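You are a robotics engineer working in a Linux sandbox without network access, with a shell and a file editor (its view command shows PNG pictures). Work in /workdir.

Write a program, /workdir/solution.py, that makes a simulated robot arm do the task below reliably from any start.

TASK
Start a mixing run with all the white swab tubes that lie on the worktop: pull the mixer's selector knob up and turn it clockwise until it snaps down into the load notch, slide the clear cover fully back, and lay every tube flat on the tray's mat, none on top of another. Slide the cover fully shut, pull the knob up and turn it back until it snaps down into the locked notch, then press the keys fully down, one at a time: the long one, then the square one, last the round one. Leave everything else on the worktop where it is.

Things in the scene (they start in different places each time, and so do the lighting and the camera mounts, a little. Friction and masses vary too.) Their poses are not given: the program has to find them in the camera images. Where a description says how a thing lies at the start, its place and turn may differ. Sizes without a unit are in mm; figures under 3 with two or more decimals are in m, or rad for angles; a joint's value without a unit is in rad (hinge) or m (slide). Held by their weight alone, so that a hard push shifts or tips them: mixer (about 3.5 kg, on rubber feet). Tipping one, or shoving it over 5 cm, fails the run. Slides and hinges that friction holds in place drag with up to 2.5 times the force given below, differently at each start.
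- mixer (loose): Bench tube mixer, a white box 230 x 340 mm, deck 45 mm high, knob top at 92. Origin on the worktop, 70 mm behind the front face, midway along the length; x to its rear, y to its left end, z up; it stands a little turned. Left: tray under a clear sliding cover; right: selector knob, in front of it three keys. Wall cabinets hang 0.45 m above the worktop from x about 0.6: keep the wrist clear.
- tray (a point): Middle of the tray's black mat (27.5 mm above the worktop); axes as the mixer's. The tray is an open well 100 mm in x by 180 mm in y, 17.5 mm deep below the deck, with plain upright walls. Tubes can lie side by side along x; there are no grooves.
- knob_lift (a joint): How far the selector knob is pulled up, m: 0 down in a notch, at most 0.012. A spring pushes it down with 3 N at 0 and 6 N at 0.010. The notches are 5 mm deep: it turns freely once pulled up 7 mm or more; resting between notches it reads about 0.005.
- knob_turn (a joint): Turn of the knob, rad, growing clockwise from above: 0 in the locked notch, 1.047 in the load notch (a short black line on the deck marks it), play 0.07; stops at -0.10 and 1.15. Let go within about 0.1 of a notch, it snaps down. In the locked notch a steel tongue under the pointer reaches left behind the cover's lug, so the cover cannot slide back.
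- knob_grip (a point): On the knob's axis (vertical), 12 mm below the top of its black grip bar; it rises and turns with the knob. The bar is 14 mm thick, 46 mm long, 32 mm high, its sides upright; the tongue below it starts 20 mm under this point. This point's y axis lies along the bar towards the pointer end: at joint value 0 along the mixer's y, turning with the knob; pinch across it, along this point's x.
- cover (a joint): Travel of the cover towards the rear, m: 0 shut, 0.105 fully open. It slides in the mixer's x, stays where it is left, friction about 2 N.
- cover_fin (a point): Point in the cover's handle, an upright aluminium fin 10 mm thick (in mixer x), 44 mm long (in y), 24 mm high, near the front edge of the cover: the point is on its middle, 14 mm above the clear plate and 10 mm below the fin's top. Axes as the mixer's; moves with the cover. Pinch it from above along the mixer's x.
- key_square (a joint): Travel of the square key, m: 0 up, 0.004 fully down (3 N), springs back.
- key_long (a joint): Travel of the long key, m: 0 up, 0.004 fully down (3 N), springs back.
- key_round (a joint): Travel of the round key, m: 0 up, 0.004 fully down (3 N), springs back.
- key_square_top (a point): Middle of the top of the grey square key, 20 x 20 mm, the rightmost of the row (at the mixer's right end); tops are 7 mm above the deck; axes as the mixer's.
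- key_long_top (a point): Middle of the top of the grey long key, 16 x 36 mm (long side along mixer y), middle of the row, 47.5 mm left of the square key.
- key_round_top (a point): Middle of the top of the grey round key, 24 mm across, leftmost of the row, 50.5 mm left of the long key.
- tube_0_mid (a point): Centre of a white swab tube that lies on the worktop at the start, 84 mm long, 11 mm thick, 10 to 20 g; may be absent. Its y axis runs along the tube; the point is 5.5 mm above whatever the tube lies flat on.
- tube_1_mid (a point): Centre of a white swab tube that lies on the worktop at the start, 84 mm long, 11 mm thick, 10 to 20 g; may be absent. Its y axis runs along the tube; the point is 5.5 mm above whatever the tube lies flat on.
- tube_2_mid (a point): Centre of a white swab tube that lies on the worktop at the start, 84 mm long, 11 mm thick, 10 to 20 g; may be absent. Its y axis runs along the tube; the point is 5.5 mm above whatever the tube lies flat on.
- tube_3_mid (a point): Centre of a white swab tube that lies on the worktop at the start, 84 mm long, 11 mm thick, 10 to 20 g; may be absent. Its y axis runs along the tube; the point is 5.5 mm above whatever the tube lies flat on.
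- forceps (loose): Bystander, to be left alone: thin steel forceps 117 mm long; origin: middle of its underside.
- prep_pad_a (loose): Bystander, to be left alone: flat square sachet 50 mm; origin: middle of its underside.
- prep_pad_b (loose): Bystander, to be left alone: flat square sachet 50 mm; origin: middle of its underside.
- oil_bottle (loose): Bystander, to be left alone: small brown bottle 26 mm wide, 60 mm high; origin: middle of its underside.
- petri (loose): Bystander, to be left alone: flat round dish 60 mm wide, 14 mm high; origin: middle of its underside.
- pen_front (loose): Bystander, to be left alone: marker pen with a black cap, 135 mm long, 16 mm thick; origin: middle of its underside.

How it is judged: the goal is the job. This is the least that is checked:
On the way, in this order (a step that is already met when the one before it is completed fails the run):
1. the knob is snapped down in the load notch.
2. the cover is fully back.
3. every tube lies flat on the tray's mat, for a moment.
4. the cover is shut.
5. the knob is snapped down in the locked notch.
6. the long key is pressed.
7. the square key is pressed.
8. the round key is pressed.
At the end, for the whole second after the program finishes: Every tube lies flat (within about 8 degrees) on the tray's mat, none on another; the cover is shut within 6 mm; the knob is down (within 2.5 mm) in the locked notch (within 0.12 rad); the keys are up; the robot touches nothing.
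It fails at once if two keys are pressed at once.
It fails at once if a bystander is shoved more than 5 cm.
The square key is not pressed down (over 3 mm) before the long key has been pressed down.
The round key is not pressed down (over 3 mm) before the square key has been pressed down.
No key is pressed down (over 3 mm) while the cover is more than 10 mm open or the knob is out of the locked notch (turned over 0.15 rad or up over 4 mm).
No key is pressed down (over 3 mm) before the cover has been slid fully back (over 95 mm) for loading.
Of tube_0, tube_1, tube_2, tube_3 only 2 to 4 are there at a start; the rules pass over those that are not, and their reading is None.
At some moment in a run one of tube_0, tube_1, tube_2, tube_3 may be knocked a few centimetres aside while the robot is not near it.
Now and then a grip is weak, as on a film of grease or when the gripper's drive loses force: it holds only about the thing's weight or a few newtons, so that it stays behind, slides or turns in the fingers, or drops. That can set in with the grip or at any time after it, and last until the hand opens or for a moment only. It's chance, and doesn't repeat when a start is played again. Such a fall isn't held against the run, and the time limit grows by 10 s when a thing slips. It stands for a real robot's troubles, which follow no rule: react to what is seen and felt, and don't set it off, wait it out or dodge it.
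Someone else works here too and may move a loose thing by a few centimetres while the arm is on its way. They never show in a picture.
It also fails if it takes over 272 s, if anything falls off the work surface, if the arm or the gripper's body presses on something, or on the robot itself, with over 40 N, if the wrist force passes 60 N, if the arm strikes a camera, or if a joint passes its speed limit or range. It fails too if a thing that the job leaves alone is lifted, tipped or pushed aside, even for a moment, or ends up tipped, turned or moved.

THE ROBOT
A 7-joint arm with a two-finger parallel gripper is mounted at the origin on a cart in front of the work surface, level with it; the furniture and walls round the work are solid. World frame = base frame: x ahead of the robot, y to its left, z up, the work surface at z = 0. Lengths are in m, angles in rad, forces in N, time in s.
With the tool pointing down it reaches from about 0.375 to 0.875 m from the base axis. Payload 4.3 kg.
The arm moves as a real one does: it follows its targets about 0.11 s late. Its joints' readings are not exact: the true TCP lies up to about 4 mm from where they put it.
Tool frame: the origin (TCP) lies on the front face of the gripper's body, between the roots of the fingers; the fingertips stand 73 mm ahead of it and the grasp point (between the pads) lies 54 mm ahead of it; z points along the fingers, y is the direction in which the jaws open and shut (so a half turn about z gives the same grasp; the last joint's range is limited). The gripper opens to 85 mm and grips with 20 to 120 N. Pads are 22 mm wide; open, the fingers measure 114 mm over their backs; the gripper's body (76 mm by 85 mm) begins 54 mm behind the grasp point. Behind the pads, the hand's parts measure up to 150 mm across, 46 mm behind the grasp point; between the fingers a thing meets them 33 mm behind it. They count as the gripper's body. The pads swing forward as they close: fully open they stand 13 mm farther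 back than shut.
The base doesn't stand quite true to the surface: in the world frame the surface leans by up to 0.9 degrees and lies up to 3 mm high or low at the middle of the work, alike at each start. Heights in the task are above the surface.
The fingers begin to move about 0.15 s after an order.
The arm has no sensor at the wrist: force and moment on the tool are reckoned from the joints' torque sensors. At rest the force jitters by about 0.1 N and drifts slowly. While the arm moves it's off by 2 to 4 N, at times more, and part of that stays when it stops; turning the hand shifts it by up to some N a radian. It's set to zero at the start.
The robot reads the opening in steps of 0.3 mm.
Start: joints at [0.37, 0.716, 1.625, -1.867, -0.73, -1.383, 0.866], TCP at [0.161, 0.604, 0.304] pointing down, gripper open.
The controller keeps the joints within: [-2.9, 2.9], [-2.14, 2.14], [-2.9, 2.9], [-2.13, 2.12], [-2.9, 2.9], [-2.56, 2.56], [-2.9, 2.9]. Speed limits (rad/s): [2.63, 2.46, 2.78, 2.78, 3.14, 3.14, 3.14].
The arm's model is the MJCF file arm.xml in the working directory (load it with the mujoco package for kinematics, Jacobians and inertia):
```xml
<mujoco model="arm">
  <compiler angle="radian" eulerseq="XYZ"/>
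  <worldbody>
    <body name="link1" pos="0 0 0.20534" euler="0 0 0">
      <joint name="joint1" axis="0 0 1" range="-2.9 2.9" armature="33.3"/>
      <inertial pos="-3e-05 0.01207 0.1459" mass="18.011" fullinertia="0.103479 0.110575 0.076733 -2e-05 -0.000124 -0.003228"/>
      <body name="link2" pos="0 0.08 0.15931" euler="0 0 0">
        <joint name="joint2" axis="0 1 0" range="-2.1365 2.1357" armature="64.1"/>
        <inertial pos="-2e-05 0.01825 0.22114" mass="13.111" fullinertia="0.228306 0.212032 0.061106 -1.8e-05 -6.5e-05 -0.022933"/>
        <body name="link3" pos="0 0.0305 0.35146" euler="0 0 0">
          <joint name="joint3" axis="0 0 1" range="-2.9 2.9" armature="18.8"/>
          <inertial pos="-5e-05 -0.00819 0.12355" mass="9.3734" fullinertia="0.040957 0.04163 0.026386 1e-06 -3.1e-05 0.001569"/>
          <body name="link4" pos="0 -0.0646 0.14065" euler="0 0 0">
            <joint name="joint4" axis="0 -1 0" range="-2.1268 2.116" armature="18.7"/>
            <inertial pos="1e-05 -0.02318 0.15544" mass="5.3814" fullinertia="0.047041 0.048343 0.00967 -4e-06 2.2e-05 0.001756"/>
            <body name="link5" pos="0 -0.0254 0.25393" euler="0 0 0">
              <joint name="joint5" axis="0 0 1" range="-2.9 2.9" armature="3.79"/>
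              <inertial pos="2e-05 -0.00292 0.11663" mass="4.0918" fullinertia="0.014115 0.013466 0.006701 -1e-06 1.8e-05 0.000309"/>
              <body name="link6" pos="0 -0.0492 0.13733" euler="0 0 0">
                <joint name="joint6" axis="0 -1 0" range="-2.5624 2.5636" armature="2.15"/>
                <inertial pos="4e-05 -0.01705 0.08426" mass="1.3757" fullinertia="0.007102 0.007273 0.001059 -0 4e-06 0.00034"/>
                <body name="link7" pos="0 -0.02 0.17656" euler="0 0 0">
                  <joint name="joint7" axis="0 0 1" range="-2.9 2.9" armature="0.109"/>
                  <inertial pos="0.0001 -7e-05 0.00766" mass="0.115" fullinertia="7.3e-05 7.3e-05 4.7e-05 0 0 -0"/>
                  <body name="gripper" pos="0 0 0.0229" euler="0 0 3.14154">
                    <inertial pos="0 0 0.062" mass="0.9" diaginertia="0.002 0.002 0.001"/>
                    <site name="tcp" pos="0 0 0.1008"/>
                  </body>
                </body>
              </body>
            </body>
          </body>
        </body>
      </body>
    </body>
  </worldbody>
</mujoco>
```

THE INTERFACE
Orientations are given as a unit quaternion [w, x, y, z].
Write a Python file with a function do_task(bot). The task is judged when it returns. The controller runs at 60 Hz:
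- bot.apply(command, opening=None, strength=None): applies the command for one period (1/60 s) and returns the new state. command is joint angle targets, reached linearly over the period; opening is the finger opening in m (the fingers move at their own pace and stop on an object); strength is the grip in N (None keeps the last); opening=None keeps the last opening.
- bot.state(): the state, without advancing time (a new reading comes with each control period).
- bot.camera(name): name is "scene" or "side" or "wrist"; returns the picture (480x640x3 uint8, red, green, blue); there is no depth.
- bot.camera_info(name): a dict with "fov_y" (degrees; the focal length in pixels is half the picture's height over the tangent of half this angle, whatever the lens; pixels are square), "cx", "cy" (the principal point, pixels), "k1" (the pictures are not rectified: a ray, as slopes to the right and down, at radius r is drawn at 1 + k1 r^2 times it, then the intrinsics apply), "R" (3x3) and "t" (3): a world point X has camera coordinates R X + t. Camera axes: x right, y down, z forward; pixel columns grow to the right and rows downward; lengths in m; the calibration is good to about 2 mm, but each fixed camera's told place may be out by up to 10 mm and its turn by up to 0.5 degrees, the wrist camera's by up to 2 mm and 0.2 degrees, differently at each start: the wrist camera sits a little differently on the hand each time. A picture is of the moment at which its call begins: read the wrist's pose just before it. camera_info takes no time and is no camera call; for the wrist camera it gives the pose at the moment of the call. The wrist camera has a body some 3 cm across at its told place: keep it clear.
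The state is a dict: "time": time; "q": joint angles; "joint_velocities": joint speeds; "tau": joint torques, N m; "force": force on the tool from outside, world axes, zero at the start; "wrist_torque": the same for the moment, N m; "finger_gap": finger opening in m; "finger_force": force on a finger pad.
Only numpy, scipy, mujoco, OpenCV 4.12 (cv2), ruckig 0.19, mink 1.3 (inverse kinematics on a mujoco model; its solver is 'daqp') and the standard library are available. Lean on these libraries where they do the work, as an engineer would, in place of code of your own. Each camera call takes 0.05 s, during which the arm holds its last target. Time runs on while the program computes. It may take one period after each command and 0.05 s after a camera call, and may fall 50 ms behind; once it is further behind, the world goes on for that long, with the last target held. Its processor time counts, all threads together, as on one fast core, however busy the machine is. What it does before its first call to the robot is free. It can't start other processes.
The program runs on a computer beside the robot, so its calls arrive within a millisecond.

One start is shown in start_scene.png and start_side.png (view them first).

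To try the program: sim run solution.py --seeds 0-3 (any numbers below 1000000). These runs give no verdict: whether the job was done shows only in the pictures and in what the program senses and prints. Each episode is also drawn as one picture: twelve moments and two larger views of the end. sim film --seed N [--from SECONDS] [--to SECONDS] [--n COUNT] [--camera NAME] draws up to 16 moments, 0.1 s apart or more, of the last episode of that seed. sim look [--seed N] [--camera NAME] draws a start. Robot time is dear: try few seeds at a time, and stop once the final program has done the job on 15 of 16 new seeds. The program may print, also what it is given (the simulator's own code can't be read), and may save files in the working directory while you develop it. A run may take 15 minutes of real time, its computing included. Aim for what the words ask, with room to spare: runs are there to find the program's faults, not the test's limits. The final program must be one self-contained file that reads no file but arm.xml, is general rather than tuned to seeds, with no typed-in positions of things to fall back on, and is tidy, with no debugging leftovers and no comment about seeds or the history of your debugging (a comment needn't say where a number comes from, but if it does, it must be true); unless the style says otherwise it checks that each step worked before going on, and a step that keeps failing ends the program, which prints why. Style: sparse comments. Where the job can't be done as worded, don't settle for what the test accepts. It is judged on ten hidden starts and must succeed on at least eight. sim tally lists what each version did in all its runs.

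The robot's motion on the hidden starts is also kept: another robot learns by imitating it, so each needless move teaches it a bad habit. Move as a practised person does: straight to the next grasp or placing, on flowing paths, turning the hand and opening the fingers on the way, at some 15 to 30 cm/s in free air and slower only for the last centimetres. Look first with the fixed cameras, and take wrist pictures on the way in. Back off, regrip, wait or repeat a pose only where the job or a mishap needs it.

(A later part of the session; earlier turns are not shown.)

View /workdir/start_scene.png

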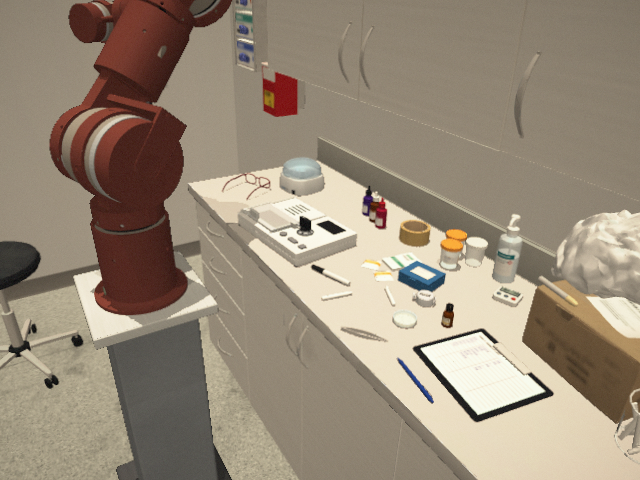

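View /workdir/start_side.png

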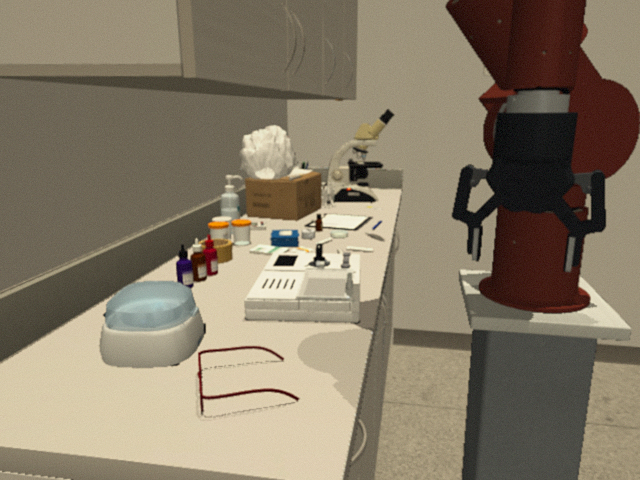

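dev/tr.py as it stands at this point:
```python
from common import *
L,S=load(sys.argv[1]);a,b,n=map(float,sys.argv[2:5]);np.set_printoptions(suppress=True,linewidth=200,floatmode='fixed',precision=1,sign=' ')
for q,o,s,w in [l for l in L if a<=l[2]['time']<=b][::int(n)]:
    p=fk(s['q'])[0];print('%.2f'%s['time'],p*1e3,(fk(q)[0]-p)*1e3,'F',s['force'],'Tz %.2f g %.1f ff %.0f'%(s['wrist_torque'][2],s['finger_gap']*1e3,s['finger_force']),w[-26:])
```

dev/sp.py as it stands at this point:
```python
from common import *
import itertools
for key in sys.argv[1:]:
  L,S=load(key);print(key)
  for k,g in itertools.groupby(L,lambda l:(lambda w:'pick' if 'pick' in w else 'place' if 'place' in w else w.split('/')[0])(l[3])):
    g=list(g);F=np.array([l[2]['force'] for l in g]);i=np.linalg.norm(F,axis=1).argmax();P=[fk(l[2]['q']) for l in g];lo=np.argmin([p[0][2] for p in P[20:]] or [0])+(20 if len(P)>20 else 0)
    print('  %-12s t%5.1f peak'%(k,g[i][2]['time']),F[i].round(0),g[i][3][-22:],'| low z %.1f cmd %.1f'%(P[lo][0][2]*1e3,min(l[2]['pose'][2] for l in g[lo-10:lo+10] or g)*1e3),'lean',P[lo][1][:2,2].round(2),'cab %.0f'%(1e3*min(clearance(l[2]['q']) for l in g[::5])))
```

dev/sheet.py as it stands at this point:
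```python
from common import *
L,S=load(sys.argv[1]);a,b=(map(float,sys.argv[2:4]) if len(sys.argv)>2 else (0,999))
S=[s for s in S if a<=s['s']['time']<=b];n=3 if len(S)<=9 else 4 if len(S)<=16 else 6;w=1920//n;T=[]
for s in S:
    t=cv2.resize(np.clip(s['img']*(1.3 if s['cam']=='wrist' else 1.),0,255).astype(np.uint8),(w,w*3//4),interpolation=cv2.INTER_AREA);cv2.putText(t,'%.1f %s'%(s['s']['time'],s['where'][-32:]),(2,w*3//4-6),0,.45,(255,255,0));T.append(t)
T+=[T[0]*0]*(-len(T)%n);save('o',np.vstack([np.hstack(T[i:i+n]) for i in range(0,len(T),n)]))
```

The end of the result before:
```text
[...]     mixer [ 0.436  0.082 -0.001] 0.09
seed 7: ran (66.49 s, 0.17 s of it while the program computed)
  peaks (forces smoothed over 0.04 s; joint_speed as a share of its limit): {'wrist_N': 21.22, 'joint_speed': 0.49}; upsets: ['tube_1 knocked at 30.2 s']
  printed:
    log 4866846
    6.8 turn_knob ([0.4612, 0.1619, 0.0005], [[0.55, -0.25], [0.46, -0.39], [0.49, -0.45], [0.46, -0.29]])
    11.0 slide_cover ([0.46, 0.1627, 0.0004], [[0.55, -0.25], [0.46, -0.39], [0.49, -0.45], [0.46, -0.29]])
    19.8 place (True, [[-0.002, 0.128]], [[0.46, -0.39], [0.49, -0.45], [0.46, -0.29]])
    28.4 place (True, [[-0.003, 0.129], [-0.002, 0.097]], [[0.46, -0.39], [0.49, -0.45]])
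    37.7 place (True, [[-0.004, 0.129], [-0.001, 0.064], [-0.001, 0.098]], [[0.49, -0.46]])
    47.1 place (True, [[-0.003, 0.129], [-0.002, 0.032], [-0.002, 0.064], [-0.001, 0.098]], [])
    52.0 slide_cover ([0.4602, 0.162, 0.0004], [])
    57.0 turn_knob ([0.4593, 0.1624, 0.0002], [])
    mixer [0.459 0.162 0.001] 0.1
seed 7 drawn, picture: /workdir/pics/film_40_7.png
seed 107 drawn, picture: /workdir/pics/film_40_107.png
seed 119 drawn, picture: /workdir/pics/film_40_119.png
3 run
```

```bash
cd /workdir/dev && python tr.py 4871453 48.5 56.5 6; python sp.py 4871453 4775157 4866846; sim tally | tail -12
```

View /workdir/pics/film_40_107.png

```text
48.50 [ 392.1  260.0   98.6] [  3.4   2.3  11.6] F [ 1.9  1.4 -1.7] Tz 0.71 g 34.1 ff 0 turn_knob/hover/head
48.60 [ 393.7  260.5  111.2] [ 3.5 -0.5  7.0] F [ 2.2 -0.5 -0.5] Tz 0.28 g 34.1 ff 0 turn_knob/hover/head
48.70 [ 397.0  260.7  120.7] [ 3.4 -4.8  2.5] F [ 2.1  1.1 -0.2] Tz 0.54 g 39.6 ff 0 turn_knob/hover/head
48.80 [ 401.0  257.2  125.2] [  6.1 -10.2  -0.2] F [ 2.5  2.9 -0.5] Tz 0.97 g 39.9 ff 0 turn_knob/hover/head
48.90 [ 407.2  248.6  125.9] [  9.8 -15.6  -1.6] F [ 1.8  4.8  0.2] Tz 1.32 g 39.9 ff 0 turn_knob/hover/head
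49.00 [ 416.8  235.0  125.5] [ 11.9 -19.7  -1.8] F [ 1.6  3.0  2.2] Tz 0.89 g 39.9 ff 0 turn_knob/hover/head
49.10 [ 429.7  217.7  125.1] [ 12.9 -21.6  -1.7] F [ 1.1  2.9  0.8] Tz 0.70 g 39.9 ff 0 turn_knob/hover/head
49.20 [ 444.3  198.2  124.9] [ 13.6 -21.9  -1.4] F [ 0.8  2.1  0.5] Tz 0.45 g 39.9 ff 0 turn_knob/hover/head
49.30 [ 459.3  177.9  124.8] [ 12.8 -20.3  -1.5] F [ 0.3  1.8 -0.1] Tz 0.19 g 39.9 ff 0 turn_knob/hover/head
49.40 [ 474.2  158.5  124.9] [ 10.4 -17.7  -1.7] F [ 0.3  2.2 -2.2] Tz 0.10 g 39.9 ff 0 turn_knob/hover/head
49.50 [ 487.4  141.4  124.9] [  7.2 -13.8  -1.9] F [ 2.2  1.0  0.7] Tz 0.49 g 39.9 ff 0 turn_knob/hover/head
49.65 [ 501.5  122.6  124.6] [ 2.2 -6.3 -3.7] F [ 0.3  1.4 -0.5] Tz -0.06 g 39.9 ff 0 turn_knob/lower
49.75 [ 507.1  115.8  123.4] [-0.1 -1.8 -5.9] F [ 0.2  0.9  0.3] Tz -0.07 g 39.9 ff 0 turn_knob/lower
49.85 [ 511.1  113.3  121.5] [-1.4  0.2 -9.8] F [-0.1 -0.1  0.5] Tz -0.07 g 39.9 ff 0 turn_knob/lower
49.95 [ 512.8  114.1  115.7] [ -2.6  -0.3 -12.5] F [ 0.2 -0.9  1.2] Tz 0.04 g 39.9 ff 0 turn_knob/lower
50.05 [ 512.5  114.5  105.3] [ -2.0  -0.6 -11.3] F [ 0.7  0.6  0.4] Tz 0.12 g 39.9 ff 0 turn_knob/lower
50.15 [ 510.9  114.1   93.4] [-0.3 -0.0 -6.9] F [ 0.8  1.7 -0.5] Tz 0.08 g 39.9 ff 0 turn_knob/lower
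50.25 [ 509.3  113.6   84.0] [ 1.4  0.5 -1.9] F [ 1.9  2.0  0.8] Tz 0.44 g 39.9 ff 0 turn_knob/lower
50.35 [ 509.1  113.7   79.5] [ 1.6  0.4  0.5] F [ 0.6  1.8  1.6] Tz 0.06 g 39.9 ff 0 turn_knob/grip
50.45 [ 510.2  114.1   78.9] [ 0.6 -0.0  0.9] F [-0.0  1.3  1.5] Tz -0.10 g 39.9 ff 0 turn_knob/grip/wait
50.55 [ 510.5  114.2   79.0] [ 0.2 -0.1  0.8] F [-0.4  1.2  1.0] Tz -0.15 g 31.6 ff 0 turn_knob/grip/wait
50.65 [ 510.5  114.2   79.0] [ 0.2 -0.1  0.8] F [ 1.7 -1.8  3.3] Tz -0.14 g 16.7 ff 2 turn_knob/grip/wait
50.75 [ 510.6  114.1   79.2] [ 0.1 -0.0  1.0] F [ 0.7 -0.4  2.9] Tz -0.17 g 14.2 ff 30 turn_knob
50.85 [ 510.8  114.2   79.6] [-0.0 -0.2  2.4] F [-1.9 -3.7 -3.3] Tz -0.27 g 14.2 ff 30 turn_knob
50.95 [ 511.2  114.3   81.1] [-0.6 -0.2  3.2] F [-9.9 -5.2 -3.9] Tz -0.28 g 14.2 ff 31 turn_knob
51.05 [ 511.0  114.2   83.2] [-0.4 -0.1  3.2] F [-4.5 -2.9 -5.1] Tz -0.09 g 14.2 ff 31 turn_knob
51.15 [ 510.9  114.2   85.6] [-0.3 -0.1  2.5] F [-3.0 -2.6 -6.3] Tz -0.09 g 14.2 ff 31 turn_knob
51.25 [ 510.7  114.1   87.4] [-0.1  0.0  1.0] F [ 1.3 -0.2 -7.5] Tz 0.04 g 14.2 ff 30 turn_knob
51.35 [ 510.5  114.0   88.1] [ 0.1  0.1  0.3] F [ 5.2  1.9 -7.8] Tz 0.22 g 14.2 ff 30 turn_knob
51.45 [ 510.2  114.2   88.0] [ 0.5 -0.1  0.4] F [10.7 -1.3 -8.6] Tz 0.21 g 14.2 ff 29 turn_knob
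51.55 [ 509.5  114.7   87.8] [ 1.3 -0.6  0.7] F [10.2 -5.5 -7.3] Tz 0.21 g 14.2 ff 29 turn_knob
51.65 [ 508.5  115.3   87.4] [ 2.5 -1.2  1.1] F [10.9 -4.1 -6.8] Tz 0.54 g 14.2 ff 29 turn_knob
51.75 [ 507.5  115.0   87.2] [ 3.7 -1.0  1.3] F [12.3  3.9 -7.2] Tz 0.91 g 14.2 ff 29 turn_knob/brake
51.85 [ 506.7  114.3   87.2] [ 4.6 -0.2  1.3] F [ 9.7  9.5 -6.9] Tz 1.04 g 14.2 ff 30 turn_knob/brake
51.95 [ 506.5  113.5   87.3] [ 4.9  0.7  1.2] F [ 4.8 11.7 -7.2] Tz 0.73 g 14.2 ff 31 turn_knob/release/wait
52.05 [ 506.5  113.3   87.3] [ 4.9  0.9  1.1] F [ 3.8 12.8 -7.1] Tz 0.86 g 14.2 ff 31 turn_knob/release/wait
52.15 [ 506.5  113.2   87.3] [ 4.9  1.0  1.8] F [ 2.2  2.6 -0.7] Tz 0.71 g 27.4 ff 0 turn_knob/rise
52.25 [ 508.0  113.0   88.2] [ 3.4  1.2  3.8] F [ 1.1  2.0 -1.3] Tz 0.44 g 39.6 ff 0 turn_knob/rise
52.35 [ 511.2  113.8   91.2] [ 0.3  0.4  6.1] F [ 1.0  1.7 -1.9] Tz 0.24 g 39.9 ff 0 turn_knob/rise
52.45 [ 511.6  114.1   96.9] [-0.2  0.1  8.5] F [ 1.8  1.1 -2.9] Tz 0.51 g 39.9 ff 0 turn_knob/rise
52.55 [ 511.2  113.9  105.3] [  0.2   0.4  10.3] F [ 2.1  2.1 -2.4] Tz 0.70 g 39.9 ff 0 track_mixer/bridge_picture
52.70 [ 512.5  114.2  119.2] [-2.5 -1.2  4.2] F [ 1.6  0.3 -1.7] Tz 0.37 g 39.9 ff 0 track_mixer/bridge_picture
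52.85 [ 510.5  114.3  125.2] [-2.7 -0.9 -3.9] F [ 2.8  1.3 -1.5] Tz 0.83 g 39.9 ff 0 turn_knob/lower
52.95 [ 509.6  113.7  124.3] [-4.8 -0.9 -8.0] F [ 3.5  1.0 -0.3] Tz 0.92 g 39.9 ff 0 turn_knob/lower
53.05 [ 507.5  112.1  119.3] [-2.3  0.7 -9.9] F [ 2.2  0.9  1.0] Tz 0.77 g 39.9 ff 0 turn_knob/lower
53.15 [ 509.2  113.1  111.6] [ -3.2  -0.4 -11.2] F [ 3.2  1.1  0.8] Tz 0.78 g 39.9 ff 0 turn_knob/lower
53.25 [ 508.5  112.8  101.2] [-2.0  0.1 -9.6] F [ 1.9  1.5  1.1] Tz 0.55 g 39.9 ff 0 turn_knob/lower
53.35 [ 506.3  112.3   90.6] [ 0.3  0.9 -5.6] F [ 2.3  1.0  1.3] Tz 0.74 g 39.9 ff 0 turn_knob/lower
53.45 [ 505.5  112.3   83.2] [ 1.2  1.2 -1.6] F [ 2.4  1.1  0.4] Tz 0.73 g 39.9 ff 0 turn_knob/lower
53.55 [ 505.8  112.8   80.0] [ 0.9  0.9  0.2] F [ 2.0  1.1  0.6] Tz 0.58 g 39.9 ff 0 turn_knob/grip/wait
53.65 [ 506.5  113.6   79.6] [ 0.2  0.2  0.5] F [ 1.5  1.0  0.4] Tz 0.38 g 39.9 ff 0 turn_knob/grip/wait
53.75 [ 506.5  113.8   79.6] [ 0.2  0.0  0.6] F [ 1.6  0.9  0.3] Tz 0.43 g 26.7 ff 0 turn_knob/grip/wait
53.85 [ 506.4  113.8   79.5] [ 0.2  0.0  0.6] F [ 1.7  1.3  5.7] Tz 0.47 g 14.2 ff 31 turn_knob/grip/wait
53.95 [ 506.5  113.8   79.7] [ 0.2  0.0  1.5] F [ 0.6  0.7  2.7] Tz 0.46 g 14.2 ff 31 turn_knob
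54.05 [ 506.7  113.9   80.3] [-0.0 -0.0  1.7] F [-3.9 -2.9 -5.3] Tz 0.48 g 14.2 ff 32 turn_knob
54.15 [ 506.7  113.9   81.3] [-0.0 -0.0  1.5] F [-4.5 -3.5 -6.2] Tz 0.54 g 14.2 ff 32 turn_knob
54.25 [ 506.7  113.9   82.2] [-0.1 -0.1  1.7] F [-3.9 -3.8 -7.2] Tz 0.61 g 14.2 ff 32 turn_knob
54.35 [ 506.7  113.9   83.1] [-0.0 -0.0  0.8] F [-2.3 -3.5 -7.0] Tz 0.77 g 14.2 ff 32 turn_knob
54.45 [ 506.7  114.0   83.3] [-0.0 -0.1  0.5] F [-2.4 -4.3 -7.3] Tz 0.65 g 14.2 ff 32 turn_knob
54.55 [ 506.4  114.3   83.2] [ 0.3 -0.5  0.6] F [  4.2 -11.9  -6.8] Tz 0.75 g 14.2 ff 29 turn_knob
54.65 [ 505.9  114.6   83.0] [ 0.8 -1.0  0.9] F [10.9 -8.3 -7.0] Tz 0.80 g 14.2 ff 29 turn_knob
54.75 [ 505.3  114.5   82.9] [ 1.6 -0.8  1.0] F [12.5 -0.5 -6.0] Tz 0.81 g 14.2 ff 29 turn_knob
54.85 [ 504.6  114.4   82.8] [ 2.5 -0.8  1.1] F [11.7  1.0 -5.8] Tz 0.51 g 14.2 ff 29 turn_knob
54.95 [ 504.0  114.3   82.6] [ 3.3 -0.7  1.3] F [13.5  3.4 -6.4] Tz 1.10 g 14.2 ff 29 turn_knob
55.05 [ 503.7  114.2   82.4] [ 3.9 -0.6  1.5] F [12.4  3.5 -4.8] Tz 0.88 g 14.2 ff 29 turn_knob
55.15 [ 503.5  114.1   82.1] [ 4.4 -0.5  1.7] F [13.3  5.4 -5.7] Tz 1.08 g 14.2 ff 29 turn_knob
55.25 [ 503.1  113.9   81.9] [ 5.0 -0.2  1.9] F [12.4  6.6 -5.9] Tz 1.24 g 14.2 ff 30 turn_knob
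55.35 [ 502.9  113.8   81.8] [ 5.4 -0.1  2.0] F [12.6  6.9 -5.8] Tz 1.14 g 14.2 ff 30 turn_knob/brake
55.45 [ 502.9  113.8   81.8] [ 5.6 -0.0  2.1] F [11.2  6.5 -6.2] Tz 1.01 g 14.2 ff 31 turn_knob/brake
55.55 [ 502.9  113.9   81.7] [ 5.7 -0.1  2.1] F [10.4  3.7 -6.3] Tz 0.96 g 14.2 ff 31 turn_knob/release/wait
55.65 [ 502.9  113.9   81.7] [ 5.7 -0.1  2.2] F [ 9.9  2.9 -6.4] Tz 0.89 g 14.2 ff 32 turn_knob/release/wait
55.75 [ 503.0  114.0   81.7] [ 5.6 -0.2  2.8] F [ 3.2  1.6 -0.7] Tz 0.93 g 27.4 ff 0 turn_knob/rise
55.85 [ 504.7  114.3   82.7] [ 3.9 -0.5  4.6] F [ 2.3  1.4 -1.4] Tz 0.73 g 39.6 ff 0 turn_knob/rise
55.95 [ 507.9  114.8   86.1] [ 0.7 -1.0  6.9] F [ 2.9  1.0 -1.2] Tz 0.61 g 39.9 ff 0 turn_knob/rise
56.05 [ 507.8  114.8   92.2] [ 0.8 -1.0  9.4] F [ 3.3  2.5 -2.4] Tz 1.10 g 39.9 ff 0 turn_knob/rise
56.15 [ 508.0  114.2  101.3] [ 0.6 -0.4  9.8] F [ 3.2  2.1 -2.4] Tz 1.02 g 39.9 ff 0 turn_knob/rise
56.30 [ 509.2  113.9  117.0] [-2.6 -2.1  4.1] F [ 2.9  1.3 -0.8] Tz 0.74 g 39.9 ff 0 press/hover/head
56.40 [ 508.6  113.4  123.4] [-4.9 -2.9  1.1] F [ 3.1  2.0  0.2] Tz 0.84 g 38.6 ff 0 press/hover/head
56.50 [ 504.6  109.9  125.9] [-8.8 -4.2 -2.6] F [ 3.6  1.9 -1.1] Tz 0.99 g 24.2 ff 0 press/hover/head
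4871453
  turn_knob    t  4.9 peak [-3. 14. -8.] turn_knob | low z 79.7 cmd 80.4 lean [0.08 0.04] cab 41
  slide_cover  t 10.4 peak [-12.  -2.  16.] ide_cover/release/wait | low z 68.4 cmd 69.0 lean [ 0.04 -0.  ] cab 43
  load         t 11.1 peak [ 3.  2. -1.] load/bridge_picture | low z 99.7 cmd 114.3 lean [ 0.06 -0.  ] cab 55
  pick         t 14.4 peak [-1.  1. 18.] load/pick/grip/wait | low z 13.3 cmd 12.9 lean [ 0. -0.] cab 28
  place        t 14.5 peak [-2.  0. 14.] load/place/rise | low z 23.2 cmd 16.0 lean [ 0.02 -0.  ] cab 35
  pick         t 22.0 peak [-3.  2. 21.] load/pick/grip/wait | low z 13.6 cmd 13.3 lean [-0. -0.] cab 38
  place        t 22.0 peak [-3.  4. 21.] load/place/rise | low z 23.6 cmd 16.4 lean [ 0. -0.] cab 41
  pick         t 30.1 peak [-3.  4. 18.] load/pick/grip/wait | low z 13.6 cmd 13.5 lean [0. 0.] cab 20
  place        t 30.1 peak [-2.  3. 12.] load/place/rise | low z 23.7 cmd 16.6 lean [ 0.01 -0.  ] cab 21
  pick         t 38.8 peak [-4.  5. 18.] load/pick/grip/wait | low z 14.0 cmd 13.8 lean [-0. -0.] cab 30
  place        t 38.8 peak [-3.  4. 13.] load/place/rise | low z 22.4 cmd 16.8 lean [-0.  0.] cab 24
  slide_cover  t 47.8 peak [14.  8. -0.] slide_cover/release | low z 68.4 cmd 69.1 lean [ 0.05 -0.  ] cab 47
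  turn_knob    t 55.1 peak [14.  5. -5.] turn_knob | low z 78.9 cmd 79.8 lean [ 0.08 -0.05] cab 41
  press        t 63.4 peak [ 7. -1. 24.] press/rise | low z 56.8 cmd 56.5 lean [0. 0.] cab 42
  rise         t 63.8 peak [ 3.  3. -2.] rise | low z 93.2 cmd 86.3 lean [-0.  0.] cab 81
4775157
  turn_knob    t  4.3 peak [-8.  5. 21.] turn_knob | low z 79.8 cmd 80.3 lean [0.01 0.  ] cab 42
  slide_cover  t 10.6 peak [-12.  -5.  -4.] slide_cover/release | low z 68.4 cmd 69.0 lean [0.02 0.  ] cab 41
  load         t 11.3 peak [-1.  0. -1.] load/bridge_picture | low z 99.2 cmd 113.9 lean [0.02 0.  ] cab 54
  pick         t 15.3 peak [-6.  0. 19.] load/pick/grip/wait | low z 13.6 cmd 13.2 lean [ 0. -0.] cab 23
  place        t 15.4 peak [-4.  1. 18.] load/place/rise | low z 22.0 cmd 16.3 lean [-0.  0.] cab 27
  pick         t 23.2 peak [ 2.  6. 56.] load/pick/grip | low z 16.3 cmd 15.2 lean [0.01 0.  ] cab 22
  place        t 24.3 peak [-4. -5. -1.] d/place/approach/hover | low z 30.4 cmd 24.3 lean [0.03 0.  ] cab 23
  slide_cover  t 33.4 peak [15.  9.  8.] ide_cover/release/wait | low z 68.4 cmd 69.0 lean [ 0.02 -0.  ] cab 44
  turn_knob    t 36.4 peak [-14.  -2.  -3.] turn_knob | low z 79.0 cmd 79.7 lean [ 0.01 -0.  ] cab 41
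  press        t 45.8 peak [ 7.  7. 22.] press/rise | low z 57.1 cmd 56.2 lean [0. 0.] cab 37
  rise         t 46.1 peak [ 2.  1. -4.] rise | low z 93.0 cmd 85.6 lean [0. 0.] cab 69
4866846
  turn_knob    t  4.2 peak [-15.  -3.  -5.] turn_knob | low z 79.6 cmd 80.4 lean [0.06 0.03] cab 42
  slide_cover  t 10.3 peak [-19.   5.   7.] ide_cover/release/wait | low z 68.6 cmd 69.4 lean [ 0.05 -0.  ] cab 43
  load         t 11.0 peak [ 1.  2. -2.] load/bridge_picture | low z 100.2 cmd 114.9 lean [ 0.07 -0.  ] cab 55
  pick         t 15.1 peak [-4. -3. 13.] load/pick/grip/wait | low z 14.1 cmd 14.0 lean [0.05 0.  ] cab 36
  place        t 15.2 peak [-4. -3. 10.] load/place/rise | low z 24.4 cmd 17.1 lean [ 0.06 -0.  ] cab 33
  pick         t 23.7 peak [-1.  1. 16.] load/pick/grip/wait | low z 13.8 cmd 13.7 lean [0. 0.] cab 20
  place        t 23.8 peak [-0.  0.  9.] load/place/rise | low z 22.8 cmd 16.8 lean [-0.  0.] cab 20
  pick         t 32.7 peak [-2.  2. 19.] load/pick/grip/wait | low z 14.1 cmd 14.1 lean [-0.  0.] cab 25
  place        t 32.8 peak [-2.  1. 13.] load/place/rise | low z 22.7 cmd 17.1 lean [-0.  0.] cab 27
  pick         t 42.1 peak [-1.  1. 16.] load/pick/grip/wait | low z 14.1 cmd 14.0 lean [0. 0.] cab 22
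  place        t 42.1 peak [-1. -0. 10.] load/place/rise | low z 24.2 cmd 17.1 lean [0.01 0.  ] cab 21
  slide_cover  t 51.3 peak [17.  4.  6.] ide_cover/release/wait | low z 68.7 cmd 69.4 lean [ 0.07 -0.  ] cab 46
  turn_knob    t 55.1 peak [  4. -15.  -8.] turn_knob | low z 79.3 cmd 80.2 lean [ 0.05 -0.03] cab 42
  press        t 64.2 peak [ 4.  1. 24.] press/rise | low z 56.9 cmd 56.6 lean [0. 0.] cab 43
  rise         t 64.9 peak [-0.  0. -3.] rise | low z 94.0 cmd 86.9 lean [0. 0.] cab 86
version 9, dev/run.py: 2 runs, on seeds 1,4; peak wrist force 83 N, highest fall 1 mm, largest shift of a thing to be left alone 0 mm
version 10, dev/run.py: 2 runs, on seeds 1,4; peak wrist force 26 N, highest fall 0 mm, largest shift of a thing to be left alone 0 mm
version 11, dev/run.py: 4 runs, on seeds 2-3,5-6; peak wrist force 36 N, highest fall 1 mm, largest shift of a thing to be left alone 0 mm
version 12, dev/run.py: 1 runs, on seeds 1; peak wrist force 16 N, highest fall 35 mm, largest shift of a thing to be left alone 0 mm
version 13, dev/run.py: 1 runs, on seeds 3; peak wrist force 62 N, highest fall 42 mm, largest shift of a thing to be left alone 0 mm
version 14, dev/run.py: 1 runs, on seeds 1; peak wrist force 87 N, highest fall 50 mm, largest shift of a thing to be left alone 1 mm
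version 15, dev/run.py: 1 runs, on seeds 3; peak wrist force 21 N, highest fall 58 mm, largest shift of a thing to be left alone 0 mm
version 16, dev/run.py: 1 runs, on seeds 1; peak wrist force 22 N, highest fall 89 mm, largest shift of a thing to be left alone 0 mm
version 17, dev/run.py: 1 runs, on seeds 7; peak wrist force 36 N, highest fall 1 mm, largest shift of a thing to be left alone 11 mm
version 18, dev/run.py: 5 runs, on seeds 100,107,119,131,139; peak wrist force 67 N, highest fall 2 mm, largest shift of a thing to be left alone 2 mm
version 19, dev/run.py: 3 runs, on seeds 7,107,119; peak wrist force 26 N, highest fall 1 mm, largest shift of a thing to be left alone 11 mm
The program as it stands hasn't run.
```

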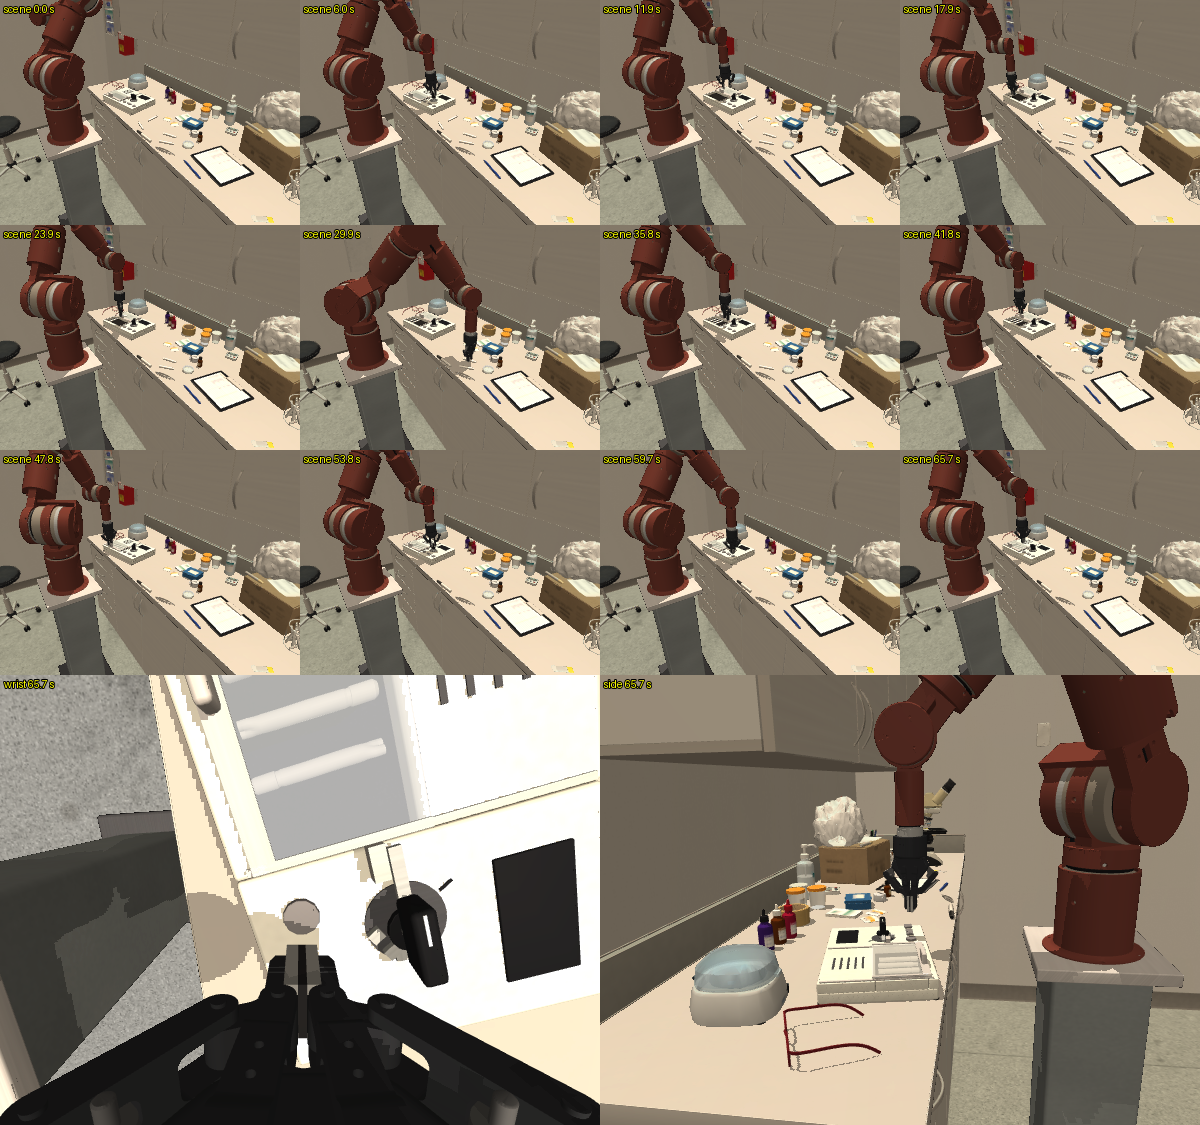

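```bash
cd /workdir/dev && cat tr.py rec.py; python tr.py 4775157 22.0 24.2 3; python sheet.py 4775157 21 24; cp o.png o2.png; python sheet.py 4866846 11 47
```

View /workdir/dev/o2.png

View /workdir/dev/o.png

```text
from common import *
L,S=load(sys.argv[1]);a,b,n=map(float,sys.argv[2:5]);np.set_printoptions(suppress=True,linewidth=200,floatmode='fixed',precision=1,sign=' ')
for q,o,s,w in [l for l in L if a<=l[2]['time']<=b][::int(n)]:
    p=fk(s['q'])[0];print('%.2f'%s['time'],p*1e3,(fk(q)[0]-p)*1e3,'F',s['force'],'Tz %.2f g %.1f ff %.0f'%(s['wrist_torque'][2],s['finger_gap']*1e3,s['finger_force']),w[-26:])

# ---- dev recorder
import pickle as _pk, time as _tm, sys as _sy, traceback as _tb
class _Rec:
    def __init__(s,bot): s.b=bot; s.L=[]; s.S=[]; s.E=[]; s.job=None; s.key=int(abs(bot.camera_info('scene')['t'][0])*1e7); s.f=open('/workdir/dev/logs/%d.pkl'%s.key,'wb',0); [open('/workdir/dev/logs/%d.pkl%d'%(s.key,i),'wb').close() for i in (1,2)]
    def w(s,x):
        b=_pk.dumps(x);s.n=getattr(s,'n',0)+len(b)
        if s.n>60e6: s.part=getattr(s,'part',0)+1;s.f=open('/workdir/dev/logs/%d.pkl%d'%(s.key,s.part),'wb',0);s.n=len(b)
        s.f.write(b)
    def state(s): return s.b.state()
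    def where(s):
        f=_sy._getframe(2);n=[]
        while f and f.f_code.co_name!='do_task': n.append(f.f_code.co_name);f=f.f_back
        return '/'.join(x for x in n[::-1] if x not in('run','step','w','_orig','look'))
    def apply(s,q,o=None,st=None):
        if 'HOOK' in globals(): q,o,st=HOOK(s,q,o,st)
        r=s.b.apply(q,o,st); r2=r; r=dict(r,pose=s.job.arm.pose.copy()); s.w(('L',(np.array(q),o,r,s.where()))); return r
    def camera_info(s,n): return s.b.camera_info(n)
    def camera(s,n):
        j=s.job;d=dict(cam=n,info=s.b.camera_info(n),s=s.b.state(),where=s.where(),shift=getattr(j,'shift',None),open=getattr(j,'cover_open',False),mixer=(j.mixer.p,j.mixer.yaw) if hasattr(j,'mixer') else None)
        d['img']=s.b.camera(n); s.w(('S',d)); return d['img']
_do=do_task
def do_task(bot):
    r=_Rec(bot);oi=Job.__init__
    def init(self,b): r.job=self; oi(self,b)
    Job.__init__=init
    global print
    import builtins
    def print(*a): builtins.print('%.1f'%bot.state()['time'],*a,flush=True)
    builtins.print('log',r.key,flush=True)
    def wrap(name,fmt):
        f=getattr(Job,name)
        def w(self,*a,**k):
            x=f(self,*a,**k);print(name,fmt(self,x,*a));return x
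        setattr(Job,name,w)
    loc=lambda j,T:[j.mixer.local(t.p).round(3)[:2].tolist()+[round(float((t.yaw-j.mixer.yaw+1.57)%3.14-1.57),2)] for t in T]
    wrap('place',lambda j,x,*a:(x,[t.p[:2].round(3).tolist() for t in tubes_in_tray(j.white)],[t.p[:2].round(2).tolist() for t in j.waiting]))
    wrap('search',lambda j,x:loc(j,[x] if x else []))
    for n in('turn_knob','slide_cover'):wrap(n,lambda j,x,*a:(j.mixer.p.round(4).tolist(),[t.p[:2].round(2).tolist() for t in j.waiting]))
    try: _do(r)
    except Exception: _tb.print_exc(file=_sy.stdout)
    key=int(abs(bot.camera_info('scene')['t'][0])*1e7)
    builtins.print('mixer',r.job.mixer.p.round(3),round(r.job.mixer.yaw,2))
22.01 [ 499.2 -278.8  124.4] [ 12.8 -23.2   2.6] F [-3.1 -3.1  1.1] Tz 0.25 g 41.9 ff 0 h_for/sight/bridge_picture
22.11 [ 503.3 -300.7  124.3] [ 10.9 -13.2   2.5] F [-2.8 -2.6  0.4] Tz 0.25 g 41.9 ff 0 load/pick/reach_for
22.16 [ 504.4 -309.1  124.1] [ 10.5 -11.1   1.8] F [-3.5 -0.1 -0.1] Tz 0.32 g 41.9 ff 0 load/pick/reach_for
22.21 [ 505.3 -316.7  123.6] [ 9.7 -9.2  0.4] F [-3.5 -1.3  0.7] Tz 0.30 g 41.9 ff 0 load/pick/reach_for
22.26 [ 506.0 -323.6  122.9] [ 9.4 -7.2 -0.9] F [-4.4 -1.0  0.8] Tz 0.39 g 41.9 ff 0 load/pick/reach_for
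22.31 [ 506.5 -329.6  121.4] [ 9.7 -6.0 -2.3] F [-3.8 -2.0  1.5] Tz 0.33 g 41.9 ff 0 load/pick/reach_for
22.36 [ 506.7 -334.8  119.4] [10.5 -5.6 -3.9] F [-3.7 -2.7  2.3] Tz 0.27 g 41.9 ff 0 load/pick/reach_for
22.41 [ 507.1 -339.3  116.6] [11.8 -6.0 -5.7] F [-4.0 -1.9  3.0] Tz 0.31 g 41.9 ff 0 load/pick/reach_for
22.46 [ 507.9 -343.7  113.1] [12.5 -6.0 -7.5] F [-4.8 -1.3  3.1] Tz 0.37 g 41.9 ff 0 load/pick/reach_for
22.51 [ 509.3 -348.1  108.8] [12.6 -5.7 -9.0] F [-5.5 -1.3  1.7] Tz 0.46 g 41.9 ff 0 load/pick/reach_for
22.56 [ 511.0 -352.2  103.6] [ 12.1  -5.0 -10.1] F [-5.5 -1.7  1.2] Tz 0.45 g 41.9 ff 0 load/pick/reach_for
22.66 [ 514.0 -359.5   90.8] [ 11.8  -0.3 -11.2] F [-4.3 -1.2  1.5] Tz 0.36 g 41.9 ff 0 load/pick/reach_for/lower
22.71 [ 515.2 -361.7   83.9] [ 11.6   2.0 -11.4] F [-4.9 -1.3  1.5] Tz 0.42 g 41.9 ff 0 load/pick/reach_for/lower
22.76 [ 516.1 -362.7   76.6] [  9.0   0.8 -11.4] F [-4.7 -0.3  2.0] Tz 0.45 g 41.9 ff 0 load/pick/reach_for/lower
22.81 [ 515.9 -364.0   69.1] [  8.8   1.4 -10.9] F [-3.6 -1.7  2.0] Tz 0.27 g 38.3 ff 0 load/pick/reach_for/lower
22.86 [ 515.5 -364.8   61.7] [  9.1   2.6 -10.5] F [-4.5 -2.2  1.0] Tz 0.36 g 31.2 ff 0 load/pick/reach_for/lower
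22.91 [ 515.3 -365.1   54.5] [  9.4   3.6 -10.1] F [-3.5 -2.7  1.0] Tz 0.24 g 24.2 ff 0 load/pick/reach_for/lower
22.96 [ 515.2 -364.9   47.4] [ 9.6  3.5 -9.3] F [-3.1 -2.6  1.7] Tz 0.19 g 23.2 ff 0 load/pick/reach_for/lower
23.01 [ 515.0 -364.4   40.7] [ 9.8  3.0 -8.3] F [-4.0 -3.0  2.2] Tz 0.27 g 22.9 ff 0 load/pick/reach_for/lower
23.06 [ 515.0 -363.9   34.4] [ 9.8  2.6 -7.3] F [-4.0 -2.9  1.7] Tz 0.24 g 22.9 ff 0 load/pick/reach_for/lower
23.11 [ 515.5 -363.8   28.9] [ 9.2  2.5 -6.2] F [-4.7 -2.9  1.7] Tz 0.32 g 22.9 ff 0 load/pick/reach_for/lower
23.16 [ 516.9 -364.0   24.1] [ 7.9  2.6 -4.9] F [-5.2 -3.5  1.0] Tz 0.34 g 22.9 ff 0 load/pick/reach_for/lower
23.21 [ 518.7 -364.1   20.2] [ 6.1  2.7 -3.4] F [-6.8  4.5 37.9] Tz 0.55 g 22.9 ff 19 load/pick/reach_for/lower
23.26 [ 520.7 -363.9   17.3] [-2.0 -0.2  3.9] F [-4.0 -3.2 -0.5] Tz 0.38 g 22.9 ff 0 load/pick/grip/wait
23.31 [ 520.4 -363.9   16.3] [-1.7 -0.2  5.0] F [-5.2 -2.8 -0.3] Tz 0.40 g 22.9 ff 0 load/pick/grip/wait
23.36 [ 519.1 -364.3   17.0] [-0.4  0.3  4.2] F [-4.7 -2.6 -0.8] Tz 0.33 g 22.9 ff 0 load/pick/grip/wait
23.41 [ 518.2 -364.9   18.5] [ 0.5  0.8  2.7] F [-4.3 -2.7 -1.7] Tz 0.27 g 17.1 ff 0 load/pick/grip/wait
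23.46 [ 517.8 -365.3   20.3] [ 0.9  1.3  1.0] F [-4.4 -2.9 -2.2] Tz 0.28 g 9.7 ff 15 load/pick/grip/wait
23.51 [ 517.7 -365.6   21.7] [ 1.0  1.5 -0.5] F [-3.9 -2.5 -2.1] Tz 0.24 g 9.3 ff 19 load/pick/grip/wait
23.56 [ 517.9 -365.7   22.7] [ 0.8  1.6 -0.8] F [-4.1 -2.2 -1.6] Tz 0.30 g 9.3 ff 19 load/place/rise
23.61 [ 518.4 -365.4   23.1] [ 0.3  1.4 -0.2] F [-4.5 -2.5 -1.4] Tz 0.35 g 9.3 ff 19 load/place/rise
23.66 [ 518.7 -364.9   23.3] [ 0.0  0.9  1.4] F [-4.8 -2.4 -1.2] Tz 0.37 g 9.3 ff 19 load/place/rise
23.71 [ 518.9 -364.4   23.6] [-0.2  0.4  4.0] F [-4.5 -2.7 -1.4] Tz 0.35 g 9.3 ff 19 load/place/rise
23.76 [ 519.1 -364.1   24.7] [-0.4  0.0  7.2] F [-4.1 -2.6 -1.5] Tz 0.32 g 9.3 ff 19 load/place/rise
23.81 [ 519.2 -363.8   26.8] [-0.5 -0.3 10.4] F [-3.1 -2.2 -2.4] Tz 0.25 g 9.3 ff 19 load/place/rise
23.86 [ 519.3 -363.5   30.4] [-0.7  0.0 13.4] F [-3.5 -1.7 -2.5] Tz 0.29 g 9.3 ff 19 load/place/approach/hover
23.91 [ 519.3 -363.1   35.6] [-0.9  0.7 16.0] F [-4.4 -1.3 -2.8] Tz 0.38 g 9.3 ff 19 load/place/approach/hover
23.96 [ 519.2 -362.5   42.4] [-1.1  1.8 17.9] F [-3.2 -2.1 -3.1] Tz 0.24 g 9.3 ff 19 load/place/approach/hover
24.01 [ 519.2 -361.2   50.6] [-0.3  5.3 18.9] F [-3.9 -2.6 -2.6] Tz 0.31 g 9.3 ff 19 load/place/approach/hover
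24.06 [ 519.8 -358.6   59.9] [-0.8  8.1 19.0] F [-3.8 -3.7 -2.7] Tz 0.24 g 9.3 ff 19 load/place/approach/hover
24.11 [ 520.3 -354.9   69.9] [-2.3  9.8 18.2] F [-4.0 -2.7 -1.6] Tz 0.32 g 9.3 ff 19 load/place/approach/hover
24.16 [ 520.1 -350.8   80.0] [-3.3 12.9 16.6] F [-3.7 -2.7 -0.8] Tz 0.31 g 9.3 ff 19 load/place/approach/hover
```

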